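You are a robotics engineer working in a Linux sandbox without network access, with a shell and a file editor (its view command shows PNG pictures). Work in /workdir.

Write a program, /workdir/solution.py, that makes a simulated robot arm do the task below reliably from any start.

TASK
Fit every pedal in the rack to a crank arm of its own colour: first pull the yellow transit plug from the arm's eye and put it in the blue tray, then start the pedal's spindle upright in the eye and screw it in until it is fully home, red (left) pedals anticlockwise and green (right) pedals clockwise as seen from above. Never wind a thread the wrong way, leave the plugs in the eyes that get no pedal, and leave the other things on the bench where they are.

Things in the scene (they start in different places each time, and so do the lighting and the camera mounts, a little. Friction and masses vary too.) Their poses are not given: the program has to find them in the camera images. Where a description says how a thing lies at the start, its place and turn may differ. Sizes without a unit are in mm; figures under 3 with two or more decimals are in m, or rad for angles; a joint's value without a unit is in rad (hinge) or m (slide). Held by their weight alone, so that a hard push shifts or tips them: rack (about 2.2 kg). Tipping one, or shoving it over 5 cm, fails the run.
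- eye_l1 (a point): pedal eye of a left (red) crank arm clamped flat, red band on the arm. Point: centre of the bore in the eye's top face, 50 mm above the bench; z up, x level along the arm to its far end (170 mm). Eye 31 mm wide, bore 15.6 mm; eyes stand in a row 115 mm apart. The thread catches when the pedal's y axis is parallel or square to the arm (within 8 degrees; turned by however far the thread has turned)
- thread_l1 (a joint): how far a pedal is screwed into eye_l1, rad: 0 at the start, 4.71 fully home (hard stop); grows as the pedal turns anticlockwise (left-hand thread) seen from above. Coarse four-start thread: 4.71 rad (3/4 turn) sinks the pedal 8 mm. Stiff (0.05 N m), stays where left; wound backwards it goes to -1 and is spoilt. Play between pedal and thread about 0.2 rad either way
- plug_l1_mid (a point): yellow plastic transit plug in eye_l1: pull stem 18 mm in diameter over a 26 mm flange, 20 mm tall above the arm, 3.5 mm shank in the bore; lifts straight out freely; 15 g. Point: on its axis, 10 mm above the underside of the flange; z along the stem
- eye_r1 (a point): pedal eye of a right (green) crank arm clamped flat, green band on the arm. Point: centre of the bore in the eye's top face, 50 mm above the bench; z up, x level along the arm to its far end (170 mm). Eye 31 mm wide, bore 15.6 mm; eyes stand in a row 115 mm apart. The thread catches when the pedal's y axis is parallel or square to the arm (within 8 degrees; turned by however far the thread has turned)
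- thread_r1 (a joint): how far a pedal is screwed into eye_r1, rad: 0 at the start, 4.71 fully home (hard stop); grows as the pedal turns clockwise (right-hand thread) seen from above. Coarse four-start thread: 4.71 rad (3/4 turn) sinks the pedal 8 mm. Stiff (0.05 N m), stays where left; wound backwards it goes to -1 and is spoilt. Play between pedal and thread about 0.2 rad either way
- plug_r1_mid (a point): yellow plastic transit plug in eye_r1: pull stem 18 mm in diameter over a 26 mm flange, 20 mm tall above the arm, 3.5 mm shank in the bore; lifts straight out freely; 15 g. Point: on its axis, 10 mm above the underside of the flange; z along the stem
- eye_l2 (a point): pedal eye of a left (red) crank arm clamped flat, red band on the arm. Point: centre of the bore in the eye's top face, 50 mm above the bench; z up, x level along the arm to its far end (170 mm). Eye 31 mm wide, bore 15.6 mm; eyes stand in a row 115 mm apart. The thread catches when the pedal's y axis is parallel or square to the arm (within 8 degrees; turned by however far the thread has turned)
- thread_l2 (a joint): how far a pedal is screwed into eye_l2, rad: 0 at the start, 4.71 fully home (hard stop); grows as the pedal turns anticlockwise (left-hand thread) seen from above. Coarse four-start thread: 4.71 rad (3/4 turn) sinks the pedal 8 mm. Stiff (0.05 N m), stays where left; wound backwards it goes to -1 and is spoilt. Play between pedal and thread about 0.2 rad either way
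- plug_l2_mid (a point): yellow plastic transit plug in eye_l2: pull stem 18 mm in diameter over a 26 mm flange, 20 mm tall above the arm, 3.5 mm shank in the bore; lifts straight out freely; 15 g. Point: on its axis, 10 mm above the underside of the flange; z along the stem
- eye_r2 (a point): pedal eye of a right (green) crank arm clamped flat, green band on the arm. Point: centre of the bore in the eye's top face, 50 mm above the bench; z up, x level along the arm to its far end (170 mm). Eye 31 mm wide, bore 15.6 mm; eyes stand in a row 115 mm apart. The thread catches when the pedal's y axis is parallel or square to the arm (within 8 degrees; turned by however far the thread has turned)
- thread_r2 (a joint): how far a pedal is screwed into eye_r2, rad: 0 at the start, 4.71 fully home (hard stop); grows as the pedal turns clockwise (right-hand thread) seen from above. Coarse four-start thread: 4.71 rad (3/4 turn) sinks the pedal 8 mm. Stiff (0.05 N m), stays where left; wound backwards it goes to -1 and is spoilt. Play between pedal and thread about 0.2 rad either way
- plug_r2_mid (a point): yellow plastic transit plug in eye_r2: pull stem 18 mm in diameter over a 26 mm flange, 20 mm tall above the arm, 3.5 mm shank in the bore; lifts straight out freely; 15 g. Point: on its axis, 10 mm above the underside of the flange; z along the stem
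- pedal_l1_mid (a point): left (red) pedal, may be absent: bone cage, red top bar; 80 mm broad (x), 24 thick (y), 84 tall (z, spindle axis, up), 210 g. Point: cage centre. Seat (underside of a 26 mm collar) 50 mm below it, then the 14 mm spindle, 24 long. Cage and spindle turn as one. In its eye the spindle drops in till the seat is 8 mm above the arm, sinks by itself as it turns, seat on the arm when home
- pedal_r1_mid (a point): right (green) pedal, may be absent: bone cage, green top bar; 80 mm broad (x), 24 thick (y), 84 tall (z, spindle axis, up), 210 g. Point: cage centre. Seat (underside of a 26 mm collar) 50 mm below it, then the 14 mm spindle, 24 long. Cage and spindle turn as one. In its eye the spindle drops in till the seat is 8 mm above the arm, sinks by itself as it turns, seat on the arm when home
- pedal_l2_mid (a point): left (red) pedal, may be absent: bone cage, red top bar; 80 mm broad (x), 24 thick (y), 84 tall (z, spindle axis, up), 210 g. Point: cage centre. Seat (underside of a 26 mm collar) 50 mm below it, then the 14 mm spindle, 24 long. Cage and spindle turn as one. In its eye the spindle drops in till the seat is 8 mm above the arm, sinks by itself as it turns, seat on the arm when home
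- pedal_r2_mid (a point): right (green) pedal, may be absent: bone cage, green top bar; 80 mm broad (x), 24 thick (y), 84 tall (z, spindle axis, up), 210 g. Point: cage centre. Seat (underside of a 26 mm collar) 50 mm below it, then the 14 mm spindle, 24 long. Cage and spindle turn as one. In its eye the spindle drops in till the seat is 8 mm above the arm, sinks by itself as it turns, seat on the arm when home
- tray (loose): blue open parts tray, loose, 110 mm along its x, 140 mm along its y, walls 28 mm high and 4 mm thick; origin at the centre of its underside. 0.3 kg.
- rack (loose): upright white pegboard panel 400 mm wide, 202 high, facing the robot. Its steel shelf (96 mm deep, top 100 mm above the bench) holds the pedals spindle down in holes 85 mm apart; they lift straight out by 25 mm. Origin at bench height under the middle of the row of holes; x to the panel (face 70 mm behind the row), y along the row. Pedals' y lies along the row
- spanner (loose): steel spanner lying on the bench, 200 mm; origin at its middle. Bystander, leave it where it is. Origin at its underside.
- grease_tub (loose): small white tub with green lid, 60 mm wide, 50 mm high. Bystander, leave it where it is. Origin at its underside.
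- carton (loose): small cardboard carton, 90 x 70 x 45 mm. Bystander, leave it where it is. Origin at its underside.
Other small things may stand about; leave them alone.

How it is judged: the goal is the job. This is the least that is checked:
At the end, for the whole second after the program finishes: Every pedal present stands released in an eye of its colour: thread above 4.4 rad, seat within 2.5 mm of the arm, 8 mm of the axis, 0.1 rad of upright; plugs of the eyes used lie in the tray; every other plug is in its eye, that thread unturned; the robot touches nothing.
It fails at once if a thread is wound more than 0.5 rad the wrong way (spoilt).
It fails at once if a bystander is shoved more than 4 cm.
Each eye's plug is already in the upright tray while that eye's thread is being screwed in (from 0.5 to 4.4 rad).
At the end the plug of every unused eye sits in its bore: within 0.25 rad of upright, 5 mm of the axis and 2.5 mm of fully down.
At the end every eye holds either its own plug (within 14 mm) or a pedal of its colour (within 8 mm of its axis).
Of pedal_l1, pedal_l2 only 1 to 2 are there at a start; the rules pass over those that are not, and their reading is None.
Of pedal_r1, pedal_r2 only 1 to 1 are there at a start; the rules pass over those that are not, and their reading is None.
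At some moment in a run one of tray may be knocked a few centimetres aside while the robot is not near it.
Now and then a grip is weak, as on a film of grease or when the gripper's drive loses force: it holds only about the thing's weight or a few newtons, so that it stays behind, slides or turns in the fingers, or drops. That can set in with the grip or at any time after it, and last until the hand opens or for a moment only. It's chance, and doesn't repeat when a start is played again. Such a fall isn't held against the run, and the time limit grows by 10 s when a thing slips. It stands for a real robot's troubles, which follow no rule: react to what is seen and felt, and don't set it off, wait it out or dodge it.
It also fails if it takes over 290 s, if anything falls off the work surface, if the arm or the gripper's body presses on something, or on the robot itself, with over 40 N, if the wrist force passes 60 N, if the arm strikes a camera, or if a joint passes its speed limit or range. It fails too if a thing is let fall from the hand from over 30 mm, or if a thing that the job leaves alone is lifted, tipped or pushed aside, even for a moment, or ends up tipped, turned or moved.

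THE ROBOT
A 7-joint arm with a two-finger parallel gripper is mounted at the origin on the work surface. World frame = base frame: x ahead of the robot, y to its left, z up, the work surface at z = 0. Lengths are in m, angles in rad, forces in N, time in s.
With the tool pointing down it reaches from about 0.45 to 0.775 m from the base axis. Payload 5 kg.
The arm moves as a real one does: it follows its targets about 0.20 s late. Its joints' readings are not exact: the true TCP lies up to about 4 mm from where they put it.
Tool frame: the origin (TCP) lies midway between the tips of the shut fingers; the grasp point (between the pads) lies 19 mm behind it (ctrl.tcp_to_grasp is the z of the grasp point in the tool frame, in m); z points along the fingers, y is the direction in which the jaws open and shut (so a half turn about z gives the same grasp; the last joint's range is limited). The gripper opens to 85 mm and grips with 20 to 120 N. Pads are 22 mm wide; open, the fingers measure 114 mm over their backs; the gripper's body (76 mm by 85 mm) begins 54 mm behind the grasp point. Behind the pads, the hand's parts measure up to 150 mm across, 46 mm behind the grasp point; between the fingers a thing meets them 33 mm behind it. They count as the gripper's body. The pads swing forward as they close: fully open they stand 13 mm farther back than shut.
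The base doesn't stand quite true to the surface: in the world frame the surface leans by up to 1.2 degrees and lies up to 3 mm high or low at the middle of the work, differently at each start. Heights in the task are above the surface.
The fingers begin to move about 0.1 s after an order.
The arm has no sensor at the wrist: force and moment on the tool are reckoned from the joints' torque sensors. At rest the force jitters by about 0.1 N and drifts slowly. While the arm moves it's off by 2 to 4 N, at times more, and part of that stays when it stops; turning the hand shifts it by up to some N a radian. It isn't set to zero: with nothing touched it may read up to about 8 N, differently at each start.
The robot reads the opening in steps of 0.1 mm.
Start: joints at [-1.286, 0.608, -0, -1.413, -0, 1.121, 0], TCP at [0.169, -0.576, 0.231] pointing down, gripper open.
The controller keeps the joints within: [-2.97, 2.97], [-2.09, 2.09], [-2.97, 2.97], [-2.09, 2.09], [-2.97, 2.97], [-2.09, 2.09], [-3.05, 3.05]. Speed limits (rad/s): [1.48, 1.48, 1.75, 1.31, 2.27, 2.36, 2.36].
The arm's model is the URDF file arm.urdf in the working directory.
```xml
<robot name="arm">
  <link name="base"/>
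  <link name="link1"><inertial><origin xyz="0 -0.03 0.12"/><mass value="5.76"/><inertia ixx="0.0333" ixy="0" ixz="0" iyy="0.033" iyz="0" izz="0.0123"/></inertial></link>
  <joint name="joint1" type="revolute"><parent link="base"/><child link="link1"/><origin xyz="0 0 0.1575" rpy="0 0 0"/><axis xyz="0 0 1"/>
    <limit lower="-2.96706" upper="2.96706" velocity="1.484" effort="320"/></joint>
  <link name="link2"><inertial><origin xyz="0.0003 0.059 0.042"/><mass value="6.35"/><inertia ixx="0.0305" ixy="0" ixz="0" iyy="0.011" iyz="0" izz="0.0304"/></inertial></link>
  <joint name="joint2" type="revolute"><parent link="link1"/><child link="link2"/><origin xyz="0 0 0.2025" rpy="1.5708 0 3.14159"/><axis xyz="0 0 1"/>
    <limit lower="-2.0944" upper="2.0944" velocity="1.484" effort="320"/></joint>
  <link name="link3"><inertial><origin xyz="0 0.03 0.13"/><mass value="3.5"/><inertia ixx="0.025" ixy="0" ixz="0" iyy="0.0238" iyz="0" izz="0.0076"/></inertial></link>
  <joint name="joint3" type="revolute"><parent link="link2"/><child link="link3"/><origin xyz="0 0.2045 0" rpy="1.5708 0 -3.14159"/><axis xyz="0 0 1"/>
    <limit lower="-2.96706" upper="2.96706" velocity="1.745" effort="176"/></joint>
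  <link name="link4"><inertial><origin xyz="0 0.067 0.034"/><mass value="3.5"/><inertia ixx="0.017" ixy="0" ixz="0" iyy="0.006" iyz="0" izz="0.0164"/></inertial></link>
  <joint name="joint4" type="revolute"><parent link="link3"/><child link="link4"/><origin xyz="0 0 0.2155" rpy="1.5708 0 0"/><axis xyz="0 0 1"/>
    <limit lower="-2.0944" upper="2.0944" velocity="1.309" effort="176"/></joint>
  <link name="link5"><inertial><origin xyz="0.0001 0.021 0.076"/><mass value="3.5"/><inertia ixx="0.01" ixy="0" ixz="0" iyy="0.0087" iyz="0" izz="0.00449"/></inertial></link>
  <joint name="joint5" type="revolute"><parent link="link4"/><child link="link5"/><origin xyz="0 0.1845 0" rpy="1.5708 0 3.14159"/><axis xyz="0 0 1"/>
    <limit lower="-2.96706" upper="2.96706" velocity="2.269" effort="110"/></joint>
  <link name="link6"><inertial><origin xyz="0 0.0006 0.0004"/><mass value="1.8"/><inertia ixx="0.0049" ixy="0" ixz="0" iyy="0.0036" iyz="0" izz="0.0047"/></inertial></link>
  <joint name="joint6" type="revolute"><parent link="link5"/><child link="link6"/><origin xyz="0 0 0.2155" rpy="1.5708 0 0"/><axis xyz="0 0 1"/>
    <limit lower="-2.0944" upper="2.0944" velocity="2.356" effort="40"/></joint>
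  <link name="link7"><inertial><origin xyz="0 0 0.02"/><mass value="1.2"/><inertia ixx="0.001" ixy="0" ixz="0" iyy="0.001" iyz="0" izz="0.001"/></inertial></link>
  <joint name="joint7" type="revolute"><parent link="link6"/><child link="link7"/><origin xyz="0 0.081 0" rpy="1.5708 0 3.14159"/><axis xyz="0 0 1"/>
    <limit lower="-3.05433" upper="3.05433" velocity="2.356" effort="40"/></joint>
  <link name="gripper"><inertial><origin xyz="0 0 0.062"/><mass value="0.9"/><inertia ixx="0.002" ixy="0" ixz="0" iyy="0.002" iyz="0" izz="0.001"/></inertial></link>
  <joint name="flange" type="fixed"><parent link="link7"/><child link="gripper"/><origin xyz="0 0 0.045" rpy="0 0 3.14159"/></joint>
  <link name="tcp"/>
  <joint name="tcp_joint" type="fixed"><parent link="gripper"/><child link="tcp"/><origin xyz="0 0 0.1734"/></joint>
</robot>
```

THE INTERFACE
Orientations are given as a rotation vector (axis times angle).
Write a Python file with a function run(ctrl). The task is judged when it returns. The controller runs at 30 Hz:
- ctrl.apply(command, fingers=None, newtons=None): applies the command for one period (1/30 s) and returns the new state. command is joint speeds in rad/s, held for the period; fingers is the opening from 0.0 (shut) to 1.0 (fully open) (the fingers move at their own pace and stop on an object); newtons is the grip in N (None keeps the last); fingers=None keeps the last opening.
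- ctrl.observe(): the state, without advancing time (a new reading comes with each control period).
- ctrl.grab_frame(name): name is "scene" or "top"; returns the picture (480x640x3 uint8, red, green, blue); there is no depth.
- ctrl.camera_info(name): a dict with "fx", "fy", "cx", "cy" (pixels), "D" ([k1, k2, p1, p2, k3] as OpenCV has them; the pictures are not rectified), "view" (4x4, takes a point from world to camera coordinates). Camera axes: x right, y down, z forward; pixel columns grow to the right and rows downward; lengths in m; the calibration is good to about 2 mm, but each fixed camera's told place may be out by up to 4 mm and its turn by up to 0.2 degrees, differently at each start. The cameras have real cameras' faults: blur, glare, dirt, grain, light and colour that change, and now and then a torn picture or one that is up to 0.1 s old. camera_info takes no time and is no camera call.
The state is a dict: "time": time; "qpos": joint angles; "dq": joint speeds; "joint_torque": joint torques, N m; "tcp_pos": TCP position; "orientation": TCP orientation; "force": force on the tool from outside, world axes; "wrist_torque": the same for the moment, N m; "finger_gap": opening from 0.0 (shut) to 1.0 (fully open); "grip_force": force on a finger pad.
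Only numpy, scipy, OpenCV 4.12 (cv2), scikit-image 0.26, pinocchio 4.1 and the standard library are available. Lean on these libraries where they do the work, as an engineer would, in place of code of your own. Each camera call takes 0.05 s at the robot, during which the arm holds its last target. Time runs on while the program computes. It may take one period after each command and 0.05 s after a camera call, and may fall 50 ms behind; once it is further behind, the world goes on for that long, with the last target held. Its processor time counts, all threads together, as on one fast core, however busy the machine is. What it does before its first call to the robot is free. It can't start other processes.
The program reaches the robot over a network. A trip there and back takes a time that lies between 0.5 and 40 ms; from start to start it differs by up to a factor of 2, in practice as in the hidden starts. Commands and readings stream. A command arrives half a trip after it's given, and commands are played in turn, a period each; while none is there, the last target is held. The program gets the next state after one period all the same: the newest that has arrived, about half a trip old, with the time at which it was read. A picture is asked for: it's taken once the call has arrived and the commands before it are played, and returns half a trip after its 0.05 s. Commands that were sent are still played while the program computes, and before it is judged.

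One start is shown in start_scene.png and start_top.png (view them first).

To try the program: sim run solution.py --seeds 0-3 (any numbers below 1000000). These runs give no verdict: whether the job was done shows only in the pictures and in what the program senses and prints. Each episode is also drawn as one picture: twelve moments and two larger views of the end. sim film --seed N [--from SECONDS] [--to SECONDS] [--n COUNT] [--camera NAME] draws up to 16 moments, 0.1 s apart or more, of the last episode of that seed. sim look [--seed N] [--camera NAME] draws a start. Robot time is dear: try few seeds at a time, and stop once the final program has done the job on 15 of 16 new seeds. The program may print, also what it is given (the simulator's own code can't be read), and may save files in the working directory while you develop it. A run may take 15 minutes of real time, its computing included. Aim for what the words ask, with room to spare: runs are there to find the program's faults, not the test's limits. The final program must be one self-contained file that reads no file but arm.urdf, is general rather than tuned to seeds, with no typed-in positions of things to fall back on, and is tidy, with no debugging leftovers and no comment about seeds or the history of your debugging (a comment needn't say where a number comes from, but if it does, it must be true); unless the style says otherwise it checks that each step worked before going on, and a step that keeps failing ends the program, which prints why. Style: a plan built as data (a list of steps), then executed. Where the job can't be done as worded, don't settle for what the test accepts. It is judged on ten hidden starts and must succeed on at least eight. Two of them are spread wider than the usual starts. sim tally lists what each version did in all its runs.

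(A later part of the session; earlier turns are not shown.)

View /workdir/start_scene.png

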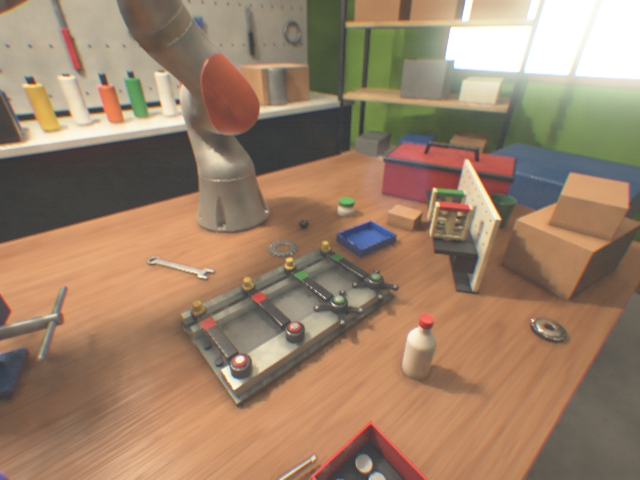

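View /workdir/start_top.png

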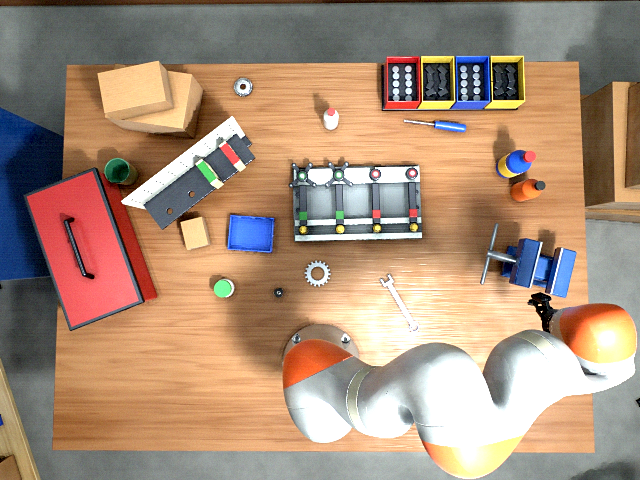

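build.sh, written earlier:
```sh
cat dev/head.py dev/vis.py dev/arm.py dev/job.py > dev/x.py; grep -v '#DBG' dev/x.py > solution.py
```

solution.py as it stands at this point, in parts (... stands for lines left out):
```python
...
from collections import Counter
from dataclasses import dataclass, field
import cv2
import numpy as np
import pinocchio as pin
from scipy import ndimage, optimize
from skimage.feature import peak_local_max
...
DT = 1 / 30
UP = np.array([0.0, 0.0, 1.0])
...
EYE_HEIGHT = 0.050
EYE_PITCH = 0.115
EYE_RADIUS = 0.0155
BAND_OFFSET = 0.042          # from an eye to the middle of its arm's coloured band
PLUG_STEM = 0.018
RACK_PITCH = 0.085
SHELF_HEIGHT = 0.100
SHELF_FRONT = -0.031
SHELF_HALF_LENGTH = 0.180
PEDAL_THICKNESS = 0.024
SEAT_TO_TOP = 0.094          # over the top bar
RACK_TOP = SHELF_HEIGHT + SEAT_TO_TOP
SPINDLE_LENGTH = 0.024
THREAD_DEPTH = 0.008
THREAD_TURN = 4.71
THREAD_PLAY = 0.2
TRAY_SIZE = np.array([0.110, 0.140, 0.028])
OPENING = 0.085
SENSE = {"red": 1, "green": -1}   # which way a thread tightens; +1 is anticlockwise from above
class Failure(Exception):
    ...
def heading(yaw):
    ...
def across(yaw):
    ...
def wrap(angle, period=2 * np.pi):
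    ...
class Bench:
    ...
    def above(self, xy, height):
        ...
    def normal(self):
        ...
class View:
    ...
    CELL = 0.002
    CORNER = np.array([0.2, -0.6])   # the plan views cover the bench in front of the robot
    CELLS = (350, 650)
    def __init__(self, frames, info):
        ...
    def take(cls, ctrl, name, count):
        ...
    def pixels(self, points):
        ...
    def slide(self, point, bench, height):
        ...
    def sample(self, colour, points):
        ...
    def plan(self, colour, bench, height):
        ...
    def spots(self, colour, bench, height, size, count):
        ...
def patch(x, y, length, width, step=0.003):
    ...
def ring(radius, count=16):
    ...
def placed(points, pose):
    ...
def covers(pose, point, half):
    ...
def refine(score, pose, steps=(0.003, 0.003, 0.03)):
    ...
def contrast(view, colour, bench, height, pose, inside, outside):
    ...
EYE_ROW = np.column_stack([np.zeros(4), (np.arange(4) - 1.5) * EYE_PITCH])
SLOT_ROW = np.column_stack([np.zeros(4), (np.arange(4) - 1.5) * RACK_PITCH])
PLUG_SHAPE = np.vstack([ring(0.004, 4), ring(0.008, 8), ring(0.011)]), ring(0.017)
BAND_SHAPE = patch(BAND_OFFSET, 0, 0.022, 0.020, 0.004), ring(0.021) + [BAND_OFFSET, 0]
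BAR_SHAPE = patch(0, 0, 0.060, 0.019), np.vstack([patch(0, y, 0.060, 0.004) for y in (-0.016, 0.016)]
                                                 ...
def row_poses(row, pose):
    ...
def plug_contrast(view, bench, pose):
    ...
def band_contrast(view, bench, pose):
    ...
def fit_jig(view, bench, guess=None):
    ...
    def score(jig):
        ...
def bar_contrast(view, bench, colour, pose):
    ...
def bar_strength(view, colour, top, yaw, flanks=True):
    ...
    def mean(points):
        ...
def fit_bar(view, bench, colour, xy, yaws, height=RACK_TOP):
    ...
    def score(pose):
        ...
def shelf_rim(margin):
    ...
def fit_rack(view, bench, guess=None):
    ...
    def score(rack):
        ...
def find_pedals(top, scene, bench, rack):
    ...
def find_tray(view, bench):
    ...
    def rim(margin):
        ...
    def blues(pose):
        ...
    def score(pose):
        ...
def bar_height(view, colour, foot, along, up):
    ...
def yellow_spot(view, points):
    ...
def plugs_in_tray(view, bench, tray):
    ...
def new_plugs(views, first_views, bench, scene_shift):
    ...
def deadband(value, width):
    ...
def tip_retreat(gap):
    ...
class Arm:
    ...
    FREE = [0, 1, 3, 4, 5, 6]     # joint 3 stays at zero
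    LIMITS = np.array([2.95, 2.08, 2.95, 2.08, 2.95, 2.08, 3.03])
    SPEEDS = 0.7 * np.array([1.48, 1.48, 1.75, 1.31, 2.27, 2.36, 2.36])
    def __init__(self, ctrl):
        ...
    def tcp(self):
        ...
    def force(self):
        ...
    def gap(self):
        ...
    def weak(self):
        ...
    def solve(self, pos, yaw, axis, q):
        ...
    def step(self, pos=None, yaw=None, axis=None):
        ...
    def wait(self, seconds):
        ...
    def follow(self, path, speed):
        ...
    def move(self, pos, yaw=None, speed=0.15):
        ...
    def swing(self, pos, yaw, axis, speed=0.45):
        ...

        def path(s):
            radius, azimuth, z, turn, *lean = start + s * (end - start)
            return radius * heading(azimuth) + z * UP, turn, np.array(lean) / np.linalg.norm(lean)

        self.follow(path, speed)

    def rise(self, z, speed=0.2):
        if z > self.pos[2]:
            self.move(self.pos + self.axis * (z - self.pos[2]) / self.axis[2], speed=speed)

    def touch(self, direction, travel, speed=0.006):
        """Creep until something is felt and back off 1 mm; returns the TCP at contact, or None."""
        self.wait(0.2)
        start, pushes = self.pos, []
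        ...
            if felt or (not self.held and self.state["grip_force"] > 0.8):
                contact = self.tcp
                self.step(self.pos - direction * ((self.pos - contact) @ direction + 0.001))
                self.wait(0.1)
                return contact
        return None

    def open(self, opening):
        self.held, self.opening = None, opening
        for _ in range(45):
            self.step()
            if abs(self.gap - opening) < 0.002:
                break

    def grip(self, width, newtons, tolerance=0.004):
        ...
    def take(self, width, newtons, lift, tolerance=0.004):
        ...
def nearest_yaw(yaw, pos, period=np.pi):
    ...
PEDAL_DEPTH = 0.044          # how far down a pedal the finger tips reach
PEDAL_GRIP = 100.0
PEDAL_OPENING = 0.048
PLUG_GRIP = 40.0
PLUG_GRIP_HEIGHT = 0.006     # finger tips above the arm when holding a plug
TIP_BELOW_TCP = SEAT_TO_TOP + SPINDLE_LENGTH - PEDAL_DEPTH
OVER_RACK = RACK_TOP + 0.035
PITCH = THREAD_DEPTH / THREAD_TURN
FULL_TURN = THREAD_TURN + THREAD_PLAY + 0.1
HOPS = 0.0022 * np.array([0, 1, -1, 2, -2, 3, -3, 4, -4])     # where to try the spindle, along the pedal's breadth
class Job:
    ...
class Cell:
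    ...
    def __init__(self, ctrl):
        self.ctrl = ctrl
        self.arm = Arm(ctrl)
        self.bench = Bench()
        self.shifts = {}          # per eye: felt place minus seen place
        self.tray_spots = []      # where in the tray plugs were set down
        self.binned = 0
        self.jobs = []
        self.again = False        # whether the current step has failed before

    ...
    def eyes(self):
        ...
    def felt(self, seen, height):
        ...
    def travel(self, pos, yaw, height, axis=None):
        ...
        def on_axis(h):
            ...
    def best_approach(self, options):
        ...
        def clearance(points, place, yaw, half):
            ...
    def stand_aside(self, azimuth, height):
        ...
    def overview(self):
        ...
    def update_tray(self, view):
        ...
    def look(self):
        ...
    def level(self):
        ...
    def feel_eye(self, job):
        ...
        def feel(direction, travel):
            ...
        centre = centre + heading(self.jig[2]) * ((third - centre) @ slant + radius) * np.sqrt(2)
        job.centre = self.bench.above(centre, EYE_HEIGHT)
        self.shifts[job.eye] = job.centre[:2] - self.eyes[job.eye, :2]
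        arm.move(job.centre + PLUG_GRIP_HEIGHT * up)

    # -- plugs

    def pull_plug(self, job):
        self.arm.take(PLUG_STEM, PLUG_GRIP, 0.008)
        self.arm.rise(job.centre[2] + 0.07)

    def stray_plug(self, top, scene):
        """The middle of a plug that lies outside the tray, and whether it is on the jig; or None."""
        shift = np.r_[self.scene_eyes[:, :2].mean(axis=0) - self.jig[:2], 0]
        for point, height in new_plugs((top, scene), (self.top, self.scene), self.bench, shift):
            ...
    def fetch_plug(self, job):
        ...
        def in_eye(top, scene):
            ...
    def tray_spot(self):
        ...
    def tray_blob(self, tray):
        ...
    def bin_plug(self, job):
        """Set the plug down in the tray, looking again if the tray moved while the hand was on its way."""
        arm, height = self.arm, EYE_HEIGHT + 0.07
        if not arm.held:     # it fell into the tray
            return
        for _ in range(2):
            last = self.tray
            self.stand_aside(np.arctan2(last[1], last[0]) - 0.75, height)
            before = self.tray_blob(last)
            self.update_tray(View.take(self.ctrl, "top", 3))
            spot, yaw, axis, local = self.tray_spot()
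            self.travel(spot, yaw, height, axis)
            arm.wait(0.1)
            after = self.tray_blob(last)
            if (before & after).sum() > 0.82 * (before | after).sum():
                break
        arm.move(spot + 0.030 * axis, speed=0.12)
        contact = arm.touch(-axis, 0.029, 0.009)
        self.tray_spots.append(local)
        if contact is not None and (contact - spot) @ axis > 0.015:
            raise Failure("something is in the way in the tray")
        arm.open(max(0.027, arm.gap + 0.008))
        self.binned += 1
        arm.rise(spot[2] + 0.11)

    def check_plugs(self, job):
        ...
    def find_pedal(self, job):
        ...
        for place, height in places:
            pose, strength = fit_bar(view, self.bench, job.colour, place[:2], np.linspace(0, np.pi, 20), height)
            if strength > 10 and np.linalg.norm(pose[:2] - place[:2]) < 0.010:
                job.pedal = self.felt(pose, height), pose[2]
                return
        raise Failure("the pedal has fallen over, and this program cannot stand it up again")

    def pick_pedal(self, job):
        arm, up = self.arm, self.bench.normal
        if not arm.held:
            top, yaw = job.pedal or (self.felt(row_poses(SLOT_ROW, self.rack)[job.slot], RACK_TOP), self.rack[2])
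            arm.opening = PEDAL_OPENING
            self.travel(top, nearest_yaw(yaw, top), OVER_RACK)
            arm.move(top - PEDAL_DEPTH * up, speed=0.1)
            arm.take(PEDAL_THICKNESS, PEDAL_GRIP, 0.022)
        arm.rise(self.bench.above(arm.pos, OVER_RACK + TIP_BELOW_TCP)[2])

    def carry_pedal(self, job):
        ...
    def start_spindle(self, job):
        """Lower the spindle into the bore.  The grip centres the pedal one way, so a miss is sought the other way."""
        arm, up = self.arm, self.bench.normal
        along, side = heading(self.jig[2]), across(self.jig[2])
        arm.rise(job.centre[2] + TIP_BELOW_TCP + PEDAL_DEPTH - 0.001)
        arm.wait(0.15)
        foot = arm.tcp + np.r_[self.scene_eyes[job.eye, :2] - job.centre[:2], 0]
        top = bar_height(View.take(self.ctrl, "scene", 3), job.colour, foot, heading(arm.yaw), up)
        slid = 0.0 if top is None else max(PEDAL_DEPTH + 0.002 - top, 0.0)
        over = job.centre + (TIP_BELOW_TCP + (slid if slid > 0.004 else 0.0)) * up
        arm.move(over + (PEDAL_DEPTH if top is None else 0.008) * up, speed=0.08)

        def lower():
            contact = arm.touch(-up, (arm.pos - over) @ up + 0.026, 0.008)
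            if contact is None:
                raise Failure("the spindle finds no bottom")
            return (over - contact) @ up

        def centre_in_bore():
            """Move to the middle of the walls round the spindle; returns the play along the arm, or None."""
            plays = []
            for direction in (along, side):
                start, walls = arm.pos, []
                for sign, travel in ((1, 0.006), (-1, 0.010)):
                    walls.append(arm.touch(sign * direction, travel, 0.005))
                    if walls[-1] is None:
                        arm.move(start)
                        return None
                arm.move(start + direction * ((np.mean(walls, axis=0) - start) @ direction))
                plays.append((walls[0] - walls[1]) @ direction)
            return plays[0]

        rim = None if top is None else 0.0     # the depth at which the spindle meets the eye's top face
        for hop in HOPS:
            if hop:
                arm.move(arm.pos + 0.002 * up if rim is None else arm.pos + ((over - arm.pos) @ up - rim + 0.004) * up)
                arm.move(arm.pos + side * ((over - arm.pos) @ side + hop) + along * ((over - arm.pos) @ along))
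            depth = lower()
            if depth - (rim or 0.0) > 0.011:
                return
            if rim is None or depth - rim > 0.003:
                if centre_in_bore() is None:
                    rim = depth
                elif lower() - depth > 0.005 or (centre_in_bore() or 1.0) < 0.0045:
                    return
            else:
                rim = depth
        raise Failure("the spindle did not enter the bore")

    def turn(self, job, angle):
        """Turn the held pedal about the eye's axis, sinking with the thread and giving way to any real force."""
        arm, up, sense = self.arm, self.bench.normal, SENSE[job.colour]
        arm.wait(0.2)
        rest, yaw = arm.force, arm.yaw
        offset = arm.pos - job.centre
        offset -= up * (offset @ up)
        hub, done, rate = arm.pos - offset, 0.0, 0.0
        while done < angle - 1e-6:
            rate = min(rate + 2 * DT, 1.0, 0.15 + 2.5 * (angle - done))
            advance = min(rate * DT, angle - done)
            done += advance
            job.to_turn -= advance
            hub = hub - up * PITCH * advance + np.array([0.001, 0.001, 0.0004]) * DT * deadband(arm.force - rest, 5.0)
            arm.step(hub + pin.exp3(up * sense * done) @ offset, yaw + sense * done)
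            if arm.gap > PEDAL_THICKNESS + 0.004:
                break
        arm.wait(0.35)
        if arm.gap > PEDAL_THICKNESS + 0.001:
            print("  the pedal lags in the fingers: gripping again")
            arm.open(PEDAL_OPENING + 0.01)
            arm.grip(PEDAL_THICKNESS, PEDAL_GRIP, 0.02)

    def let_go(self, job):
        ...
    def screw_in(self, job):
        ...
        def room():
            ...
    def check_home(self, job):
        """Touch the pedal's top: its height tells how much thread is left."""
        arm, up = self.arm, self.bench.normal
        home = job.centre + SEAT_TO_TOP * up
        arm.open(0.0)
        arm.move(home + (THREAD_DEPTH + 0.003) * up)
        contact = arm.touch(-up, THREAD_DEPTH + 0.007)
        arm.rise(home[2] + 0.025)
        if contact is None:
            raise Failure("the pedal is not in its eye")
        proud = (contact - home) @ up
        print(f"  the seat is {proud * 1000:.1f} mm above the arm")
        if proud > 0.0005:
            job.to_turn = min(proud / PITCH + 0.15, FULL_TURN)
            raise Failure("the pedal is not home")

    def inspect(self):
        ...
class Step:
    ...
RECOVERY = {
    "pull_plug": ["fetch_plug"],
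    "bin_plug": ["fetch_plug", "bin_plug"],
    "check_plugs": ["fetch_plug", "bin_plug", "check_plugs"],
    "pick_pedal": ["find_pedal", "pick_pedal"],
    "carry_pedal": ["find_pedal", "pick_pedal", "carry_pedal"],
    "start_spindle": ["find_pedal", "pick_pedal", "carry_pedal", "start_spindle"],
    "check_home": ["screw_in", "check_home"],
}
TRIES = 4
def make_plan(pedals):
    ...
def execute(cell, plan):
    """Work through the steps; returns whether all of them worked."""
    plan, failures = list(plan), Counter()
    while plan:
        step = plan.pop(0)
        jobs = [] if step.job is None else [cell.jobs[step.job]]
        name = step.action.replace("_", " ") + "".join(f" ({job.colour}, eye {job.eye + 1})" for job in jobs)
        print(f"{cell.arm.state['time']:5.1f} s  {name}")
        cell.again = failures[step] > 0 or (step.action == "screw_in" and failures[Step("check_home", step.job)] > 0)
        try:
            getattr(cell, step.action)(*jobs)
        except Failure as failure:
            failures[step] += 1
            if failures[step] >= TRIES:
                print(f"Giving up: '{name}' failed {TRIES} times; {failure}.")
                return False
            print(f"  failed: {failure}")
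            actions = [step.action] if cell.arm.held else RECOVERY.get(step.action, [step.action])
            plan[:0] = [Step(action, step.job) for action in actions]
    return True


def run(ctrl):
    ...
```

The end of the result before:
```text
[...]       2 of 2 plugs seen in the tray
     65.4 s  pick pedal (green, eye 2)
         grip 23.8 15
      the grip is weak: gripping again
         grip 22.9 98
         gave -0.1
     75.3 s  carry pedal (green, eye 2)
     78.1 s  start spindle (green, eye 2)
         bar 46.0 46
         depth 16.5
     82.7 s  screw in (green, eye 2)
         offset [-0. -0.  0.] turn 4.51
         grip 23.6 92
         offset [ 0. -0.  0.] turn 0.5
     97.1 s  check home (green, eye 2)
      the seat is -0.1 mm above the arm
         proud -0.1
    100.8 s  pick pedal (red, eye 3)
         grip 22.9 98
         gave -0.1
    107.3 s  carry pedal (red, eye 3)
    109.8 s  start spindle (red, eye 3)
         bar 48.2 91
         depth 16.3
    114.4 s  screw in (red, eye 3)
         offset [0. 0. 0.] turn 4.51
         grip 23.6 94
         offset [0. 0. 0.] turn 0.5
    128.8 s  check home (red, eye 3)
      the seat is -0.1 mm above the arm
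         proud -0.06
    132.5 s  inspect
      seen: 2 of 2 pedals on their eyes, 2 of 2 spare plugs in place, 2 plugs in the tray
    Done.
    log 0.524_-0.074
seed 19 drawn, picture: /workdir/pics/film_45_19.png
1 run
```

```bash
cd /workdir; python3 - <<'E'
s=open('dev/job.py').read()
def rep(a,b):
    global s
    assert a in s,a
    s=s.replace(a,b)
rep('''            self.update_tray(View.take(self.ctrl, "top", 3))
''','''            top = View.take(self.ctrl, "top", 4)
            self.update_tray(top)
            seen = plugs_in_tray(top, self.bench, self.tray)
            if len(seen) == self.binned and not self.again:
                self.tray_spots = seen
''')
rep('''        top = bar_height(View.take(self.ctrl, "scene", 3), job.colour, foot, heading(arm.yaw), up)
''','''        top = None if self.again else bar_height(View.take(self.ctrl, "scene", 3), job.colour, foot, heading(arm.yaw), up)
''')
rep('''            contact = arm.touch(-up, (arm.pos - over) @ up + 0.026, 0.008)''','''            contact = arm.touch(-up, (arm.pos - over) @ up + 0.024, 0.008)''')
rep("< 0.0045:","< 0.004:")
rep('''        self.bench = Bench()
        self.shifts''','''        self.bench = Bench()
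        self.top = self.scene = None               # the first pictures
        self.jig = self.rack = self.tray = None    # poses (x, y, yaw) as the top camera sees them
        self.scene_eyes = None    # the eyes as the scene camera sees them
        self.roomiest = []        # the eyes, in order of the room round them
        self.shifts''')
rep('''        """Lower the spindle into the bore.  The grip centres the pedal one way, so a miss is sought the other way."""''','''        """Lower the spindle into the bore.

        The scene camera tells how far the pedal has slid in the fingers; failing that, the whole way down is felt.
        The grip centres the pedal across its thickness, so a missed bore is sought along its breadth.
        """''')
rep('''        print(f"  the seat is {proud * 1000:.1f} mm above the arm")''','''        print(f"  seat {proud * 1000:+.1f} mm from the arm")''')
rep('''    def turn(self, job, angle):
        """Turn the held pedal about the eye's axis, sinking with the thread and giving way to any real force."""''','''    def turn(self, job, angle):
        """Turn the held pedal about the eye's axis, sinking with the thread and giving way to any real force.

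        The thread's stop is too faint to feel at the joints, so the turn goes by angle and `check_home` confirms it.
        """''')
rep('''        cell.again = failures[step] > 0 or (step.action == "screw_in" and failures[Step("check_home", step.job)] > 0)''','''        cell.again = failures[step] > 0 or failures[Step("check_home", step.job)] > 0''')
rep('''        for hop in HOPS:
            if hop:
                arm.move(arm.pos + 0.002 * up if rim is None else arm.pos + ((over - arm.pos) @ up - rim + 0.004) * up)
''','''        for hop in HOPS:
            if hop:
                arm.move(arm.pos + up * (0.008 if rim is None else (over - arm.pos) @ up - rim + 0.004))
''')
rep('''    def pull_plug(self, job):
''','''    def pull_plug(self, job):
        """Lift the plug out of the eye that the fingers stand round."""
''')
rep('''    def pick_pedal(self, job):
''','''    def pick_pedal(self, job):
        """Take the pedal across its thickness and lift it clear of the rack."""
''')
open('dev/job.py','w').write(s)
s=open('dev/arm.py').read()
rep('''    def open(self, opening):
''','''    def open(self, opening):
        """Let go of anything held and wait for the fingers to reach an opening."""
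''')
rep('''    def rise(self, z, speed=0.2):
''','''    def rise(self, z, speed=0.2):
        """Back off along the tool's axis up to a height, unless already above it."""
''')
open('dev/arm.py','w').write(s)
E
sh dev/build.sh; awk 'length>125' solution.py; python3 -m pyflakes solution.py 2>&1 | head; sim run solution.py --seeds 100-103 | tee dev/r1.txt | grep -v ' s  '
```

```text
seed 100: ran (154.58 s, 1.18 s of it while the program computed)
  peaks (forces smoothed over 0.04 s; joint_speed as a share of its limit): {'wrist_N': 22.54, 'joint_speed': 0.69}
  printed:
      the grip is weak: gripping again
      2 of 2 plugs seen in the tray
      seat -0.0 mm from the arm
      the grip is weak: gripping again
      seat +0.0 mm from the arm
      seen: 2 of 2 pedals on their eyes, 2 of 2 spare plugs in place, 2 plugs in the tray
    Done.
seed 101: ran (143.89 s, 1.17 s of it while the program computed)
  peaks (forces smoothed over 0.04 s; joint_speed as a share of its limit): {'wrist_N': 19.62, 'joint_speed': 0.69}
  printed:
      2 of 2 plugs seen in the tray
      seat -0.1 mm from the arm
      seat -0.1 mm from the arm
      seen: 2 of 2 pedals on their eyes, 2 of 2 spare plugs in place, 2 plugs in the tray
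    Done.
seed 102: ran (126.89 s, 1.07 s of it while the program computed)
  peaks (forces smoothed over 0.04 s; joint_speed as a share of its limit): {'wrist_N': 22.25, 'joint_speed': 0.69}
  printed:
      2 of 2 plugs seen in the tray
      the grip is weak: gripping again
      seat -0.1 mm from the arm
      seat -0.1 mm from the arm
      seen: 2 of 2 pedals on their eyes, 2 of 2 spare plugs in place, 2 plugs in the tray
    Done.
seed 103: ran (186.32 s, 1.31 s of it while the program computed)
  peaks (forces smoothed over 0.04 s; joint_speed as a share of its limit): {'wrist_N': 22.32, 'joint_speed': 0.69}
  printed:
      3 of 3 plugs seen in the tray
      seat +0.1 mm from the arm
      seat +0.1 mm from the arm
      seat +0.0 mm from the arm
      seen: 3 of 3 pedals on their eyes, 1 of 1 spare plugs in place, 3 plugs in the tray
    Done.
seed 100 drawn, picture: /workdir/pics/film_49_100.png
seed 101 drawn, picture: /workdir/pics/film_49_101.png
seed 102 drawn, picture: /workdir/pics/film_49_102.png
seed 103 drawn, picture: /workdir/pics/film_49_103.png
4 run
```

```bash
cd /workdir; sim run solution.py --seeds 104-109 | tee dev/r2.txt | grep -v ' s  '; sim tally
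```

View /workdir/pics/film_49_100.png

```text
seed 104: ran (193.99 s, 1.28 s of it while the program computed)
  peaks (forces smoothed over 0.04 s; joint_speed as a share of its limit): {'wrist_N': 20.41, 'joint_speed': 0.69}
  printed:
      3 of 3 plugs seen in the tray
      seat -0.1 mm from the arm
      seat -0.0 mm from the arm
      seat -0.0 mm from the arm
      seen: 3 of 3 pedals on their eyes, 1 of 1 spare plugs in place, 3 plugs in the tray
    Done.
seed 105: ran (201.21 s, 1.27 s of it while the program computed)
  peaks (forces smoothed over 0.04 s; joint_speed as a share of its limit): {'wrist_N': 16.54, 'joint_speed': 0.7}
  printed:
      3 of 3 plugs seen in the tray
      seat -0.1 mm from the arm
      seat -0.1 mm from the arm
      seat -0.1 mm from the arm
      seen: 3 of 3 pedals on their eyes, 1 of 1 spare plugs in place, 3 plugs in the tray
    Done.
seed 106: ran (143.66 s, 1.36 s of it while the program computed)
  peaks (forces smoothed over 0.04 s; joint_speed as a share of its limit): {'wrist_N': 29.41, 'joint_speed': 0.69}
  printed:
      2 of 2 plugs seen in the tray
      seat -0.1 mm from the arm
      seat -0.1 mm from the arm
      seen: 2 of 2 pedals on their eyes, 2 of 2 spare plugs in place, 2 plugs in the tray
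    Done.
seed 107: ran (202.61 s, 1.28 s of it while the program computed)
  peaks (forces smoothed over 0.04 s; joint_speed as a share of its limit): {'wrist_N': 21.24, 'joint_speed': 0.69}
  printed:
      3 of 3 plugs seen in the tray
      seat -0.0 mm from the arm
      seat +0.0 mm from the arm
      seat -0.0 mm from the arm
      seen: 3 of 3 pedals on their eyes, 1 of 1 spare plugs in place, 3 plugs in the tray
    Done.
seed 108: ran (186.44 s, 1.29 s of it while the program computed)
  peaks (forces smoothed over 0.04 s; joint_speed as a share of its limit): {'wrist_N': 17.1, 'joint_speed': 0.69}
  printed:
      3 of 3 plugs seen in the tray
      seat -0.1 mm from the arm
      seat -0.1 mm from the arm
      seat -0.1 mm from the arm
      seen: 3 of 3 pedals on their eyes, 1 of 1 spare plugs in place, 3 plugs in the tray
    Done.
seed 109: ran (140.53 s, 1.06 s of it while the program computed)
  peaks (forces smoothed over 0.04 s; joint_speed as a share of its limit): {'wrist_N': 26.41, 'joint_speed': 0.69}
  printed:
      2 of 2 plugs seen in the tray
      the grip is weak: gripping again
      seat -0.0 mm from the arm
      seat +0.1 mm from the arm
      seen: 2 of 2 pedals on their eyes, 2 of 2 spare plugs in place, 2 plugs in the tray
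    Done.
seed 104 drawn, picture: /workdir/pics/film_55_104.png
seed 105 drawn, picture: /workdir/pics/film_55_105.png
seed 106 drawn, picture: /workdir/pics/film_55_106.png
seed 107 drawn, picture: /workdir/pics/film_55_107.png
seed 108 drawn, picture: /workdir/pics/film_55_108.png
seed 109 drawn, picture: /workdir/pics/film_55_109.png
6 run
versions 1-4: 28 runs
version 5, dev/x.py: 1 runs, on seeds 1; peak wrist force 15 N, highest fall 0 mm, largest shift of a thing to be left alone 0 mm
version 6, dev/x.py: 1 runs, on seeds 1; peak wrist force 22 N, highest fall 0 mm, largest shift of a thing to be left alone 0 mm
version 7, dev/x.py: 1 runs, on seeds 1; peak wrist force 64 N, highest fall 0 mm, largest shift of a thing to be left alone 0 mm
version 8, dev/x.py: 1 runs, on seeds 1; peak wrist force 21 N, highest fall 0 mm, largest shift of a thing to be left alone 0 mm
version 9, dev/x.py: 4 runs, on seeds 2-5; peak wrist force 20 N, highest fall 4 mm, largest shift of a thing to be left alone 0 mm
version 10, dev/x.py: 1 runs, on seeds 6; peak wrist force 18 N, highest fall 0 mm, largest shift of a thing to be left alone 0 mm
version 11, dev/x.py: 4 runs, on seeds 8-11; peak wrist force 80 N, highest fall 0 mm, largest shift of a thing to be left alone 0 mm
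version 12, dev/y0.py: 1 runs, on seeds 13; peak wrist force 34 N, highest fall 1 mm, largest shift of a thing to be left alone 88 mm
version 13, dev/y1.py: 1 runs, on seeds 14; peak wrist force 20 N, highest fall 4 mm, largest shift of a thing to be left alone 0 mm
version 14, dev/y0.py: 1 runs, on seeds 13; peak wrist force 17 N, highest fall 0 mm, largest shift of a thing to be left alone 0 mm
version 15, dev/x.py: 1 runs, on seeds 19; peak wrist force 19 N, highest fall 0 mm, largest shift of a thing to be left alone 0 mm
version 16, solution.py as it stands: 10 runs, on seeds 100-109; peak wrist force 29 N, highest fall 0 mm, largest shift of a thing to be left alone 0 mm
```

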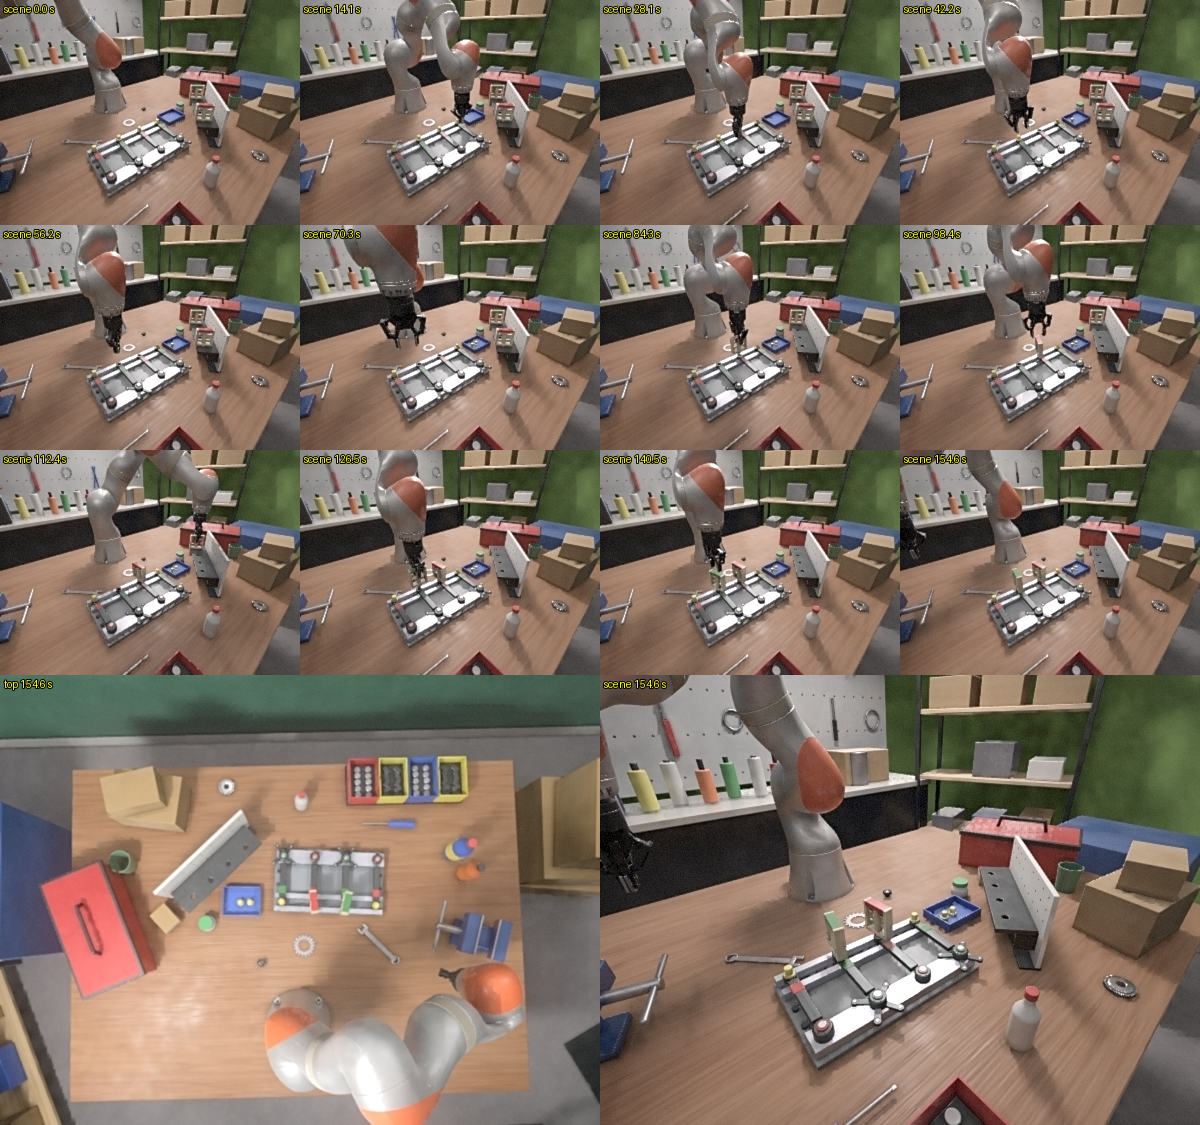

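```bash
cd /workdir; sim run solution.py --seeds 110-115 | tee dev/r3.txt | grep -v ' s  '; sim tally | tail -1; python3 - <<'E'
import cv2,glob,numpy as np
I=[]
for s in range(100,116):
    im=cv2.imread(glob.glob('pics/film_*_%d.png'%s)[0])[800:1100,700:1120].copy();cv2.putText(im,str(s),(5,20),0,.7,(255,255,255),2);I.append(im)
cv2.imwrite('dev/a.png',np.vstack([np.hstack(I[i:i+4]) for i in range(0,16,4)]))
E
```

View /workdir/dev/a.png

```text
seed 110: ran (197.67 s, 1.34 s of it while the program computed)
  peaks (forces smoothed over 0.04 s; joint_speed as a share of its limit): {'wrist_N': 17.39, 'joint_speed': 0.7}
  printed:
      3 of 3 plugs seen in the tray
      the grip is weak: gripping again
      seat -0.1 mm from the arm
      the grip is weak: gripping again
      seat -0.1 mm from the arm
      the grip is weak: gripping again
      seat -0.2 mm from the arm
      seen: 1 of 3 pedals on their eyes, 1 of 1 spare plugs in place, 3 plugs in the tray
    Done.
seed 111: ran (136.44 s, 1.16 s of it while the program computed)
  peaks (forces smoothed over 0.04 s; joint_speed as a share of its limit): {'wrist_N': 19.14, 'joint_speed': 0.69}
  printed:
      the grip is weak: gripping again
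      2 of 2 plugs seen in the tray
      seat +0.0 mm from the arm
      the grip is weak: gripping again
      seat +0.0 mm from the arm
      seen: 2 of 2 pedals on their eyes, 2 of 2 spare plugs in place, 2 plugs in the tray
    Done.
seed 112: ran (202.22 s, 1.31 s of it while the program computed)
  peaks (forces smoothed over 0.04 s; joint_speed as a share of its limit): {'wrist_N': 23.92, 'joint_speed': 0.69}
  printed:
      3 of 3 plugs seen in the tray
      seat -0.0 mm from the arm
      seat -0.0 mm from the arm
      seat +0.0 mm from the arm
      seen: 3 of 3 pedals on their eyes, 1 of 1 spare plugs in place, 3 plugs in the tray
    Done.
seed 113: ran (136.23 s, 1.11 s of it while the program computed)
  peaks (forces smoothed over 0.04 s; joint_speed as a share of its limit): {'wrist_N': 17.99, 'joint_speed': 0.69}
  printed:
      2 of 2 plugs seen in the tray
      seat -0.0 mm from the arm
      seat -0.0 mm from the arm
      seen: 2 of 2 pedals on their eyes, 2 of 2 spare plugs in place, 2 plugs in the tray
    Done.
seed 114: ran (149.23 s, 1.19 s of it while the program computed)
  peaks (forces smoothed over 0.04 s; joint_speed as a share of its limit): {'wrist_N': 22.78, 'joint_speed': 0.69}
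  printed:
      failed: no tray in the picture
      2 of 2 plugs seen in the tray
      the grip is weak: gripping again
      seat -0.0 mm from the arm
      seat -0.0 mm from the arm
      seen: 2 of 2 pedals on their eyes, 2 of 2 spare plugs in place, 2 plugs in the tray
    Done.
seed 115: ran (132.85 s, 1.13 s of it while the program computed)
  peaks (forces smoothed over 0.04 s; joint_speed as a share of its limit): {'wrist_N': 19.7, 'joint_speed': 0.69}
  printed:
      the grip is weak: gripping again
      2 of 2 plugs seen in the tray
      seat -0.1 mm from the arm
      seat -0.1 mm from the arm
      seen: 2 of 2 pedals on their eyes, 2 of 2 spare plugs in place, 2 plugs in the tray
    Done.
seed 110 drawn, picture: /workdir/pics/film_61_110.png
seed 111 drawn, picture: /workdir/pics/film_61_111.png
seed 112 drawn, picture: /workdir/pics/film_61_112.png
seed 113 drawn, picture: /workdir/pics/film_61_113.png
seed 114 drawn, picture: /workdir/pics/film_61_114.png
seed 115 drawn, picture: /workdir/pics/film_61_115.png
6 run
version 16, solution.py as it stands: 16 runs, on seeds 100-115; peak wrist force 29 N, highest fall 0 mm, largest shift of a thing to be left alone 0 mm
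```

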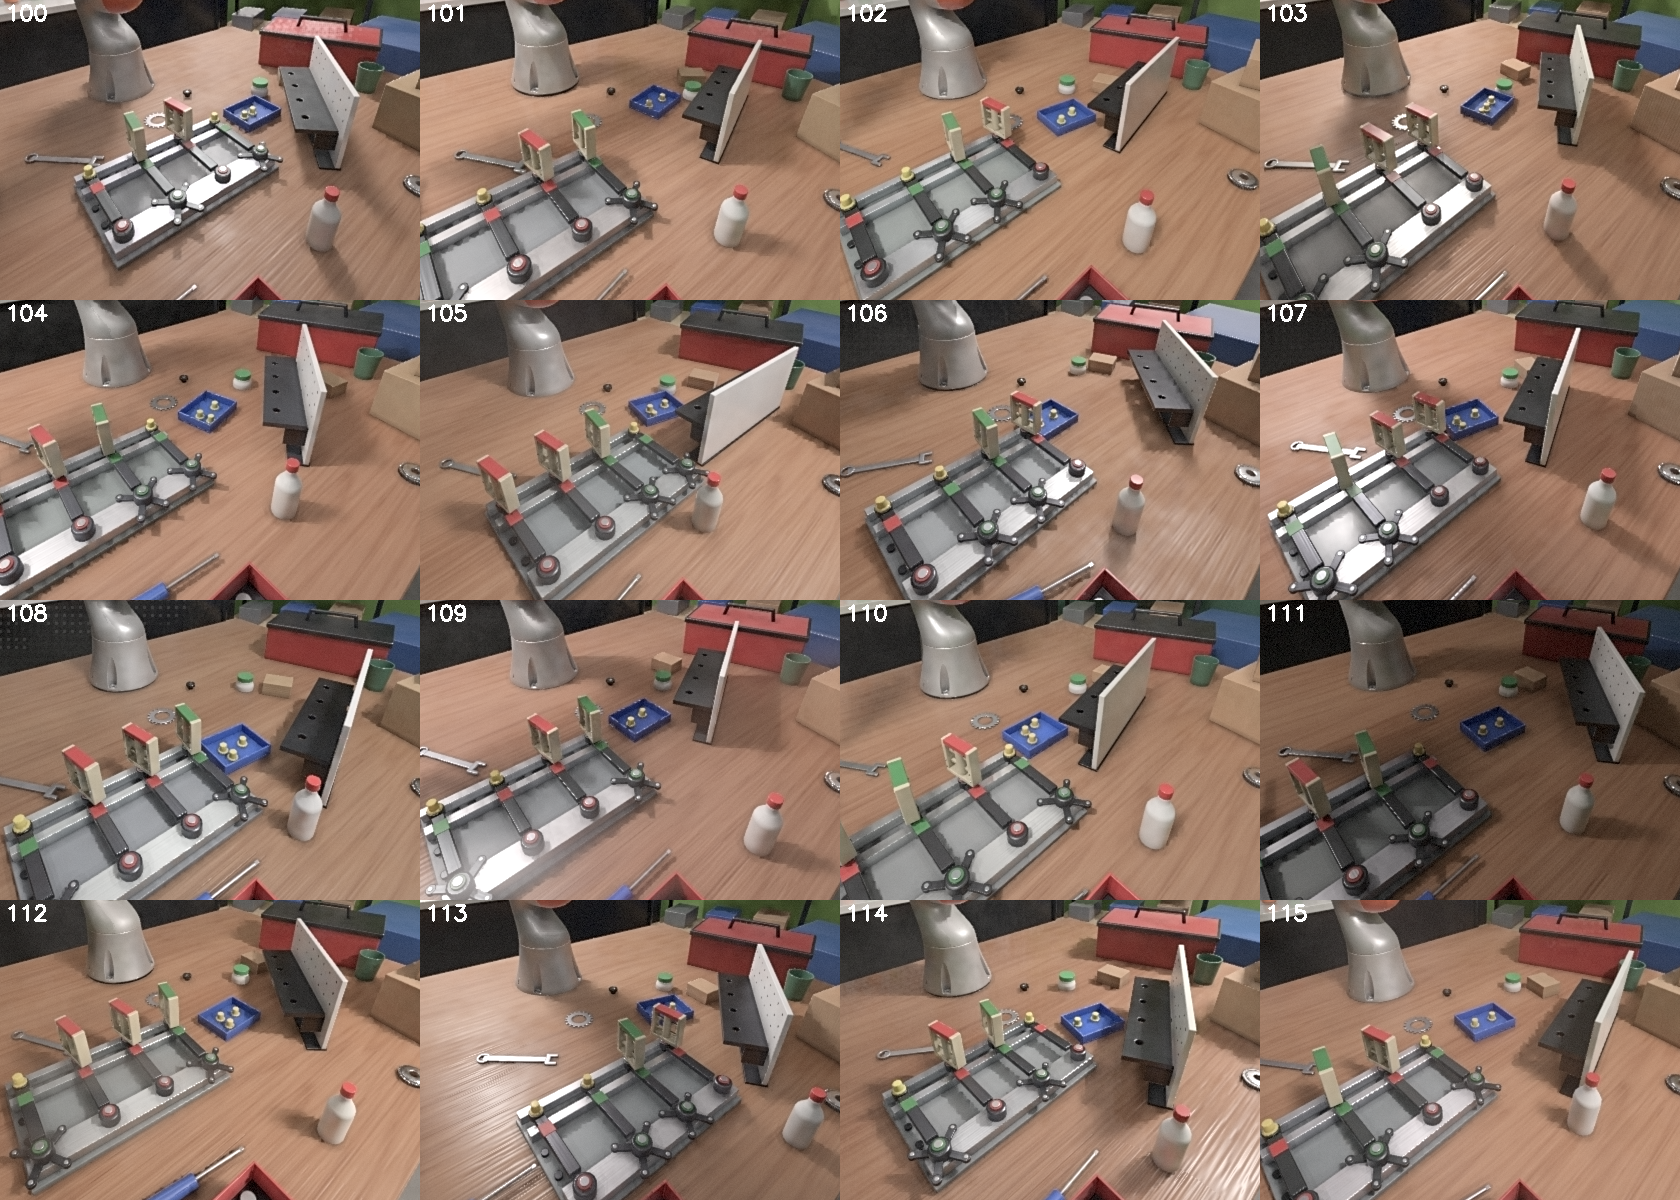

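```bash
cd /workdir; grep -A12 'seed 114: ' dev/r3.txt; cat dev/r[123].txt | grep -c 'grip is weak'; python3 - <<'E'
import cv2,glob,numpy as np
I=[]
for s in (110,114,104,105,115,101):
    im=cv2.imread(glob.glob('pics/film_*_%d.png'%s)[0])[775:985,120:480];im=cv2.resize(im,None,fx=1.7,fy=1.7,interpolation=2);cv2.putText(im,str(s),(5,20),0,.7,(255,255,255),2);I.append(im)
cv2.imwrite('dev/a.png',np.vstack([np.hstack(I[:3]),np.hstack(I[3:])]))
E
sim look --seed 110 --camera top; sim look --seed 114 --camera top; python3 -c "
import cv2,numpy as np;cv2.imwrite('dev/b.png',np.hstack([cv2.imread('pics/look_%d.png'%i) for i in (14,15)]))"; grep -n -i -E 'dbg|seed|pickle|dump' solution.py; wc -l solution.py
```

View /workdir/dev/a.png

View /workdir/dev/b.png

```text
seed 114: ran (149.23 s, 1.19 s of it while the program computed)
  peaks (forces smoothed over 0.04 s; joint_speed as a share of its limit): {'wrist_N': 22.78, 'joint_speed': 0.69}
  printed:
      0.0 s  look
      0.0 s  level
     15.5 s  feel eye (green, eye 3)
     29.4 s  pull plug (green, eye 3)
     31.9 s  bin plug (green, eye 3)
     40.6 s  feel eye (red, eye 2)
     50.5 s  pull plug (red, eye 2)
     53.0 s  bin plug (red, eye 2)
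      failed: no tray in the picture
     53.2 s  bin plug (red, eye 2)
11
picture: /workdir/pics/look_14.png
picture: /workdir/pics/look_15.png
1086 solution.py
```

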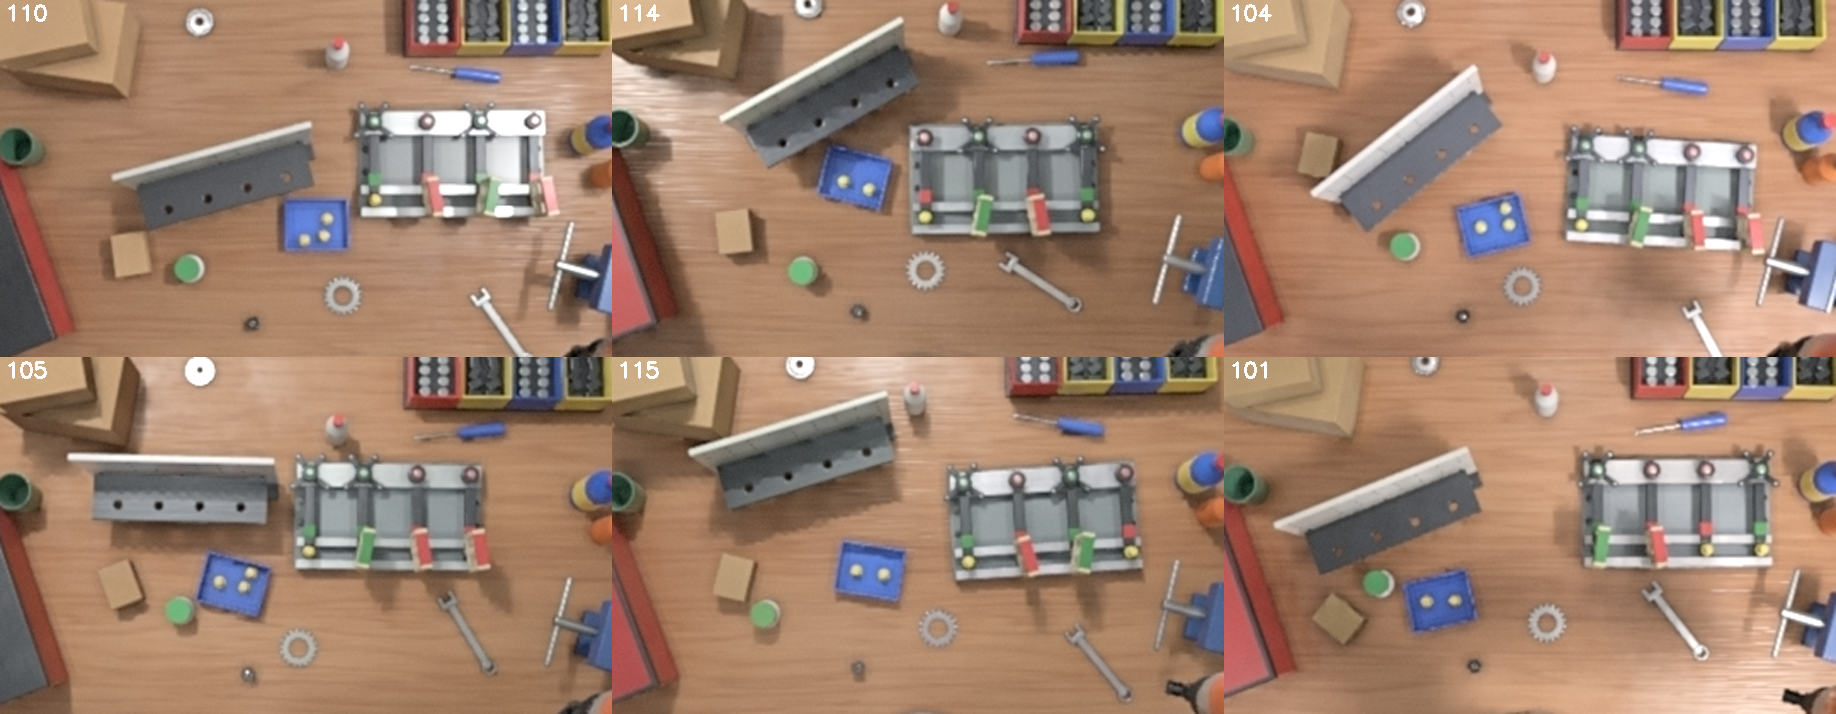

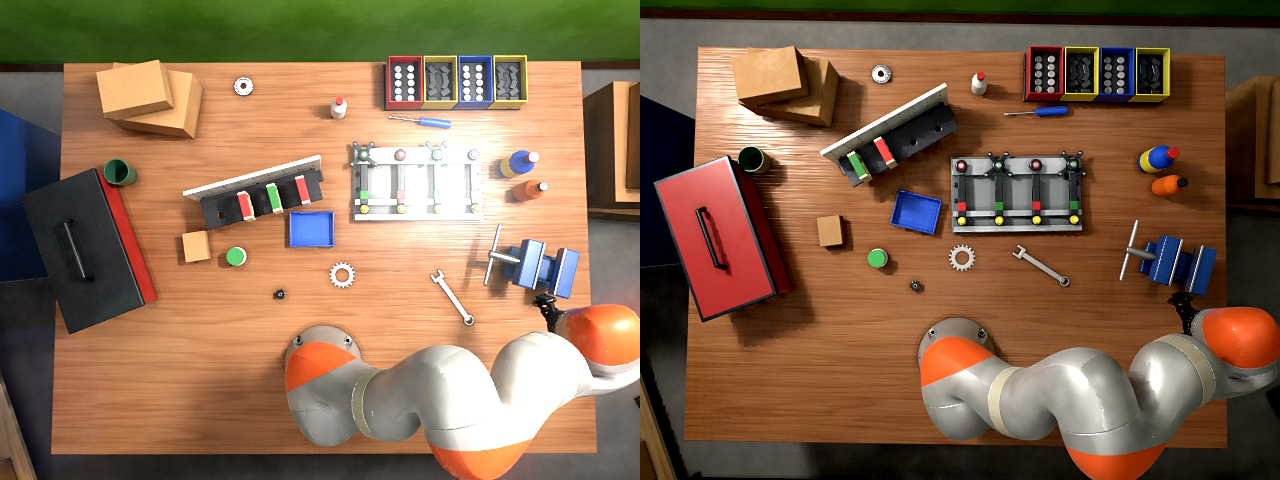

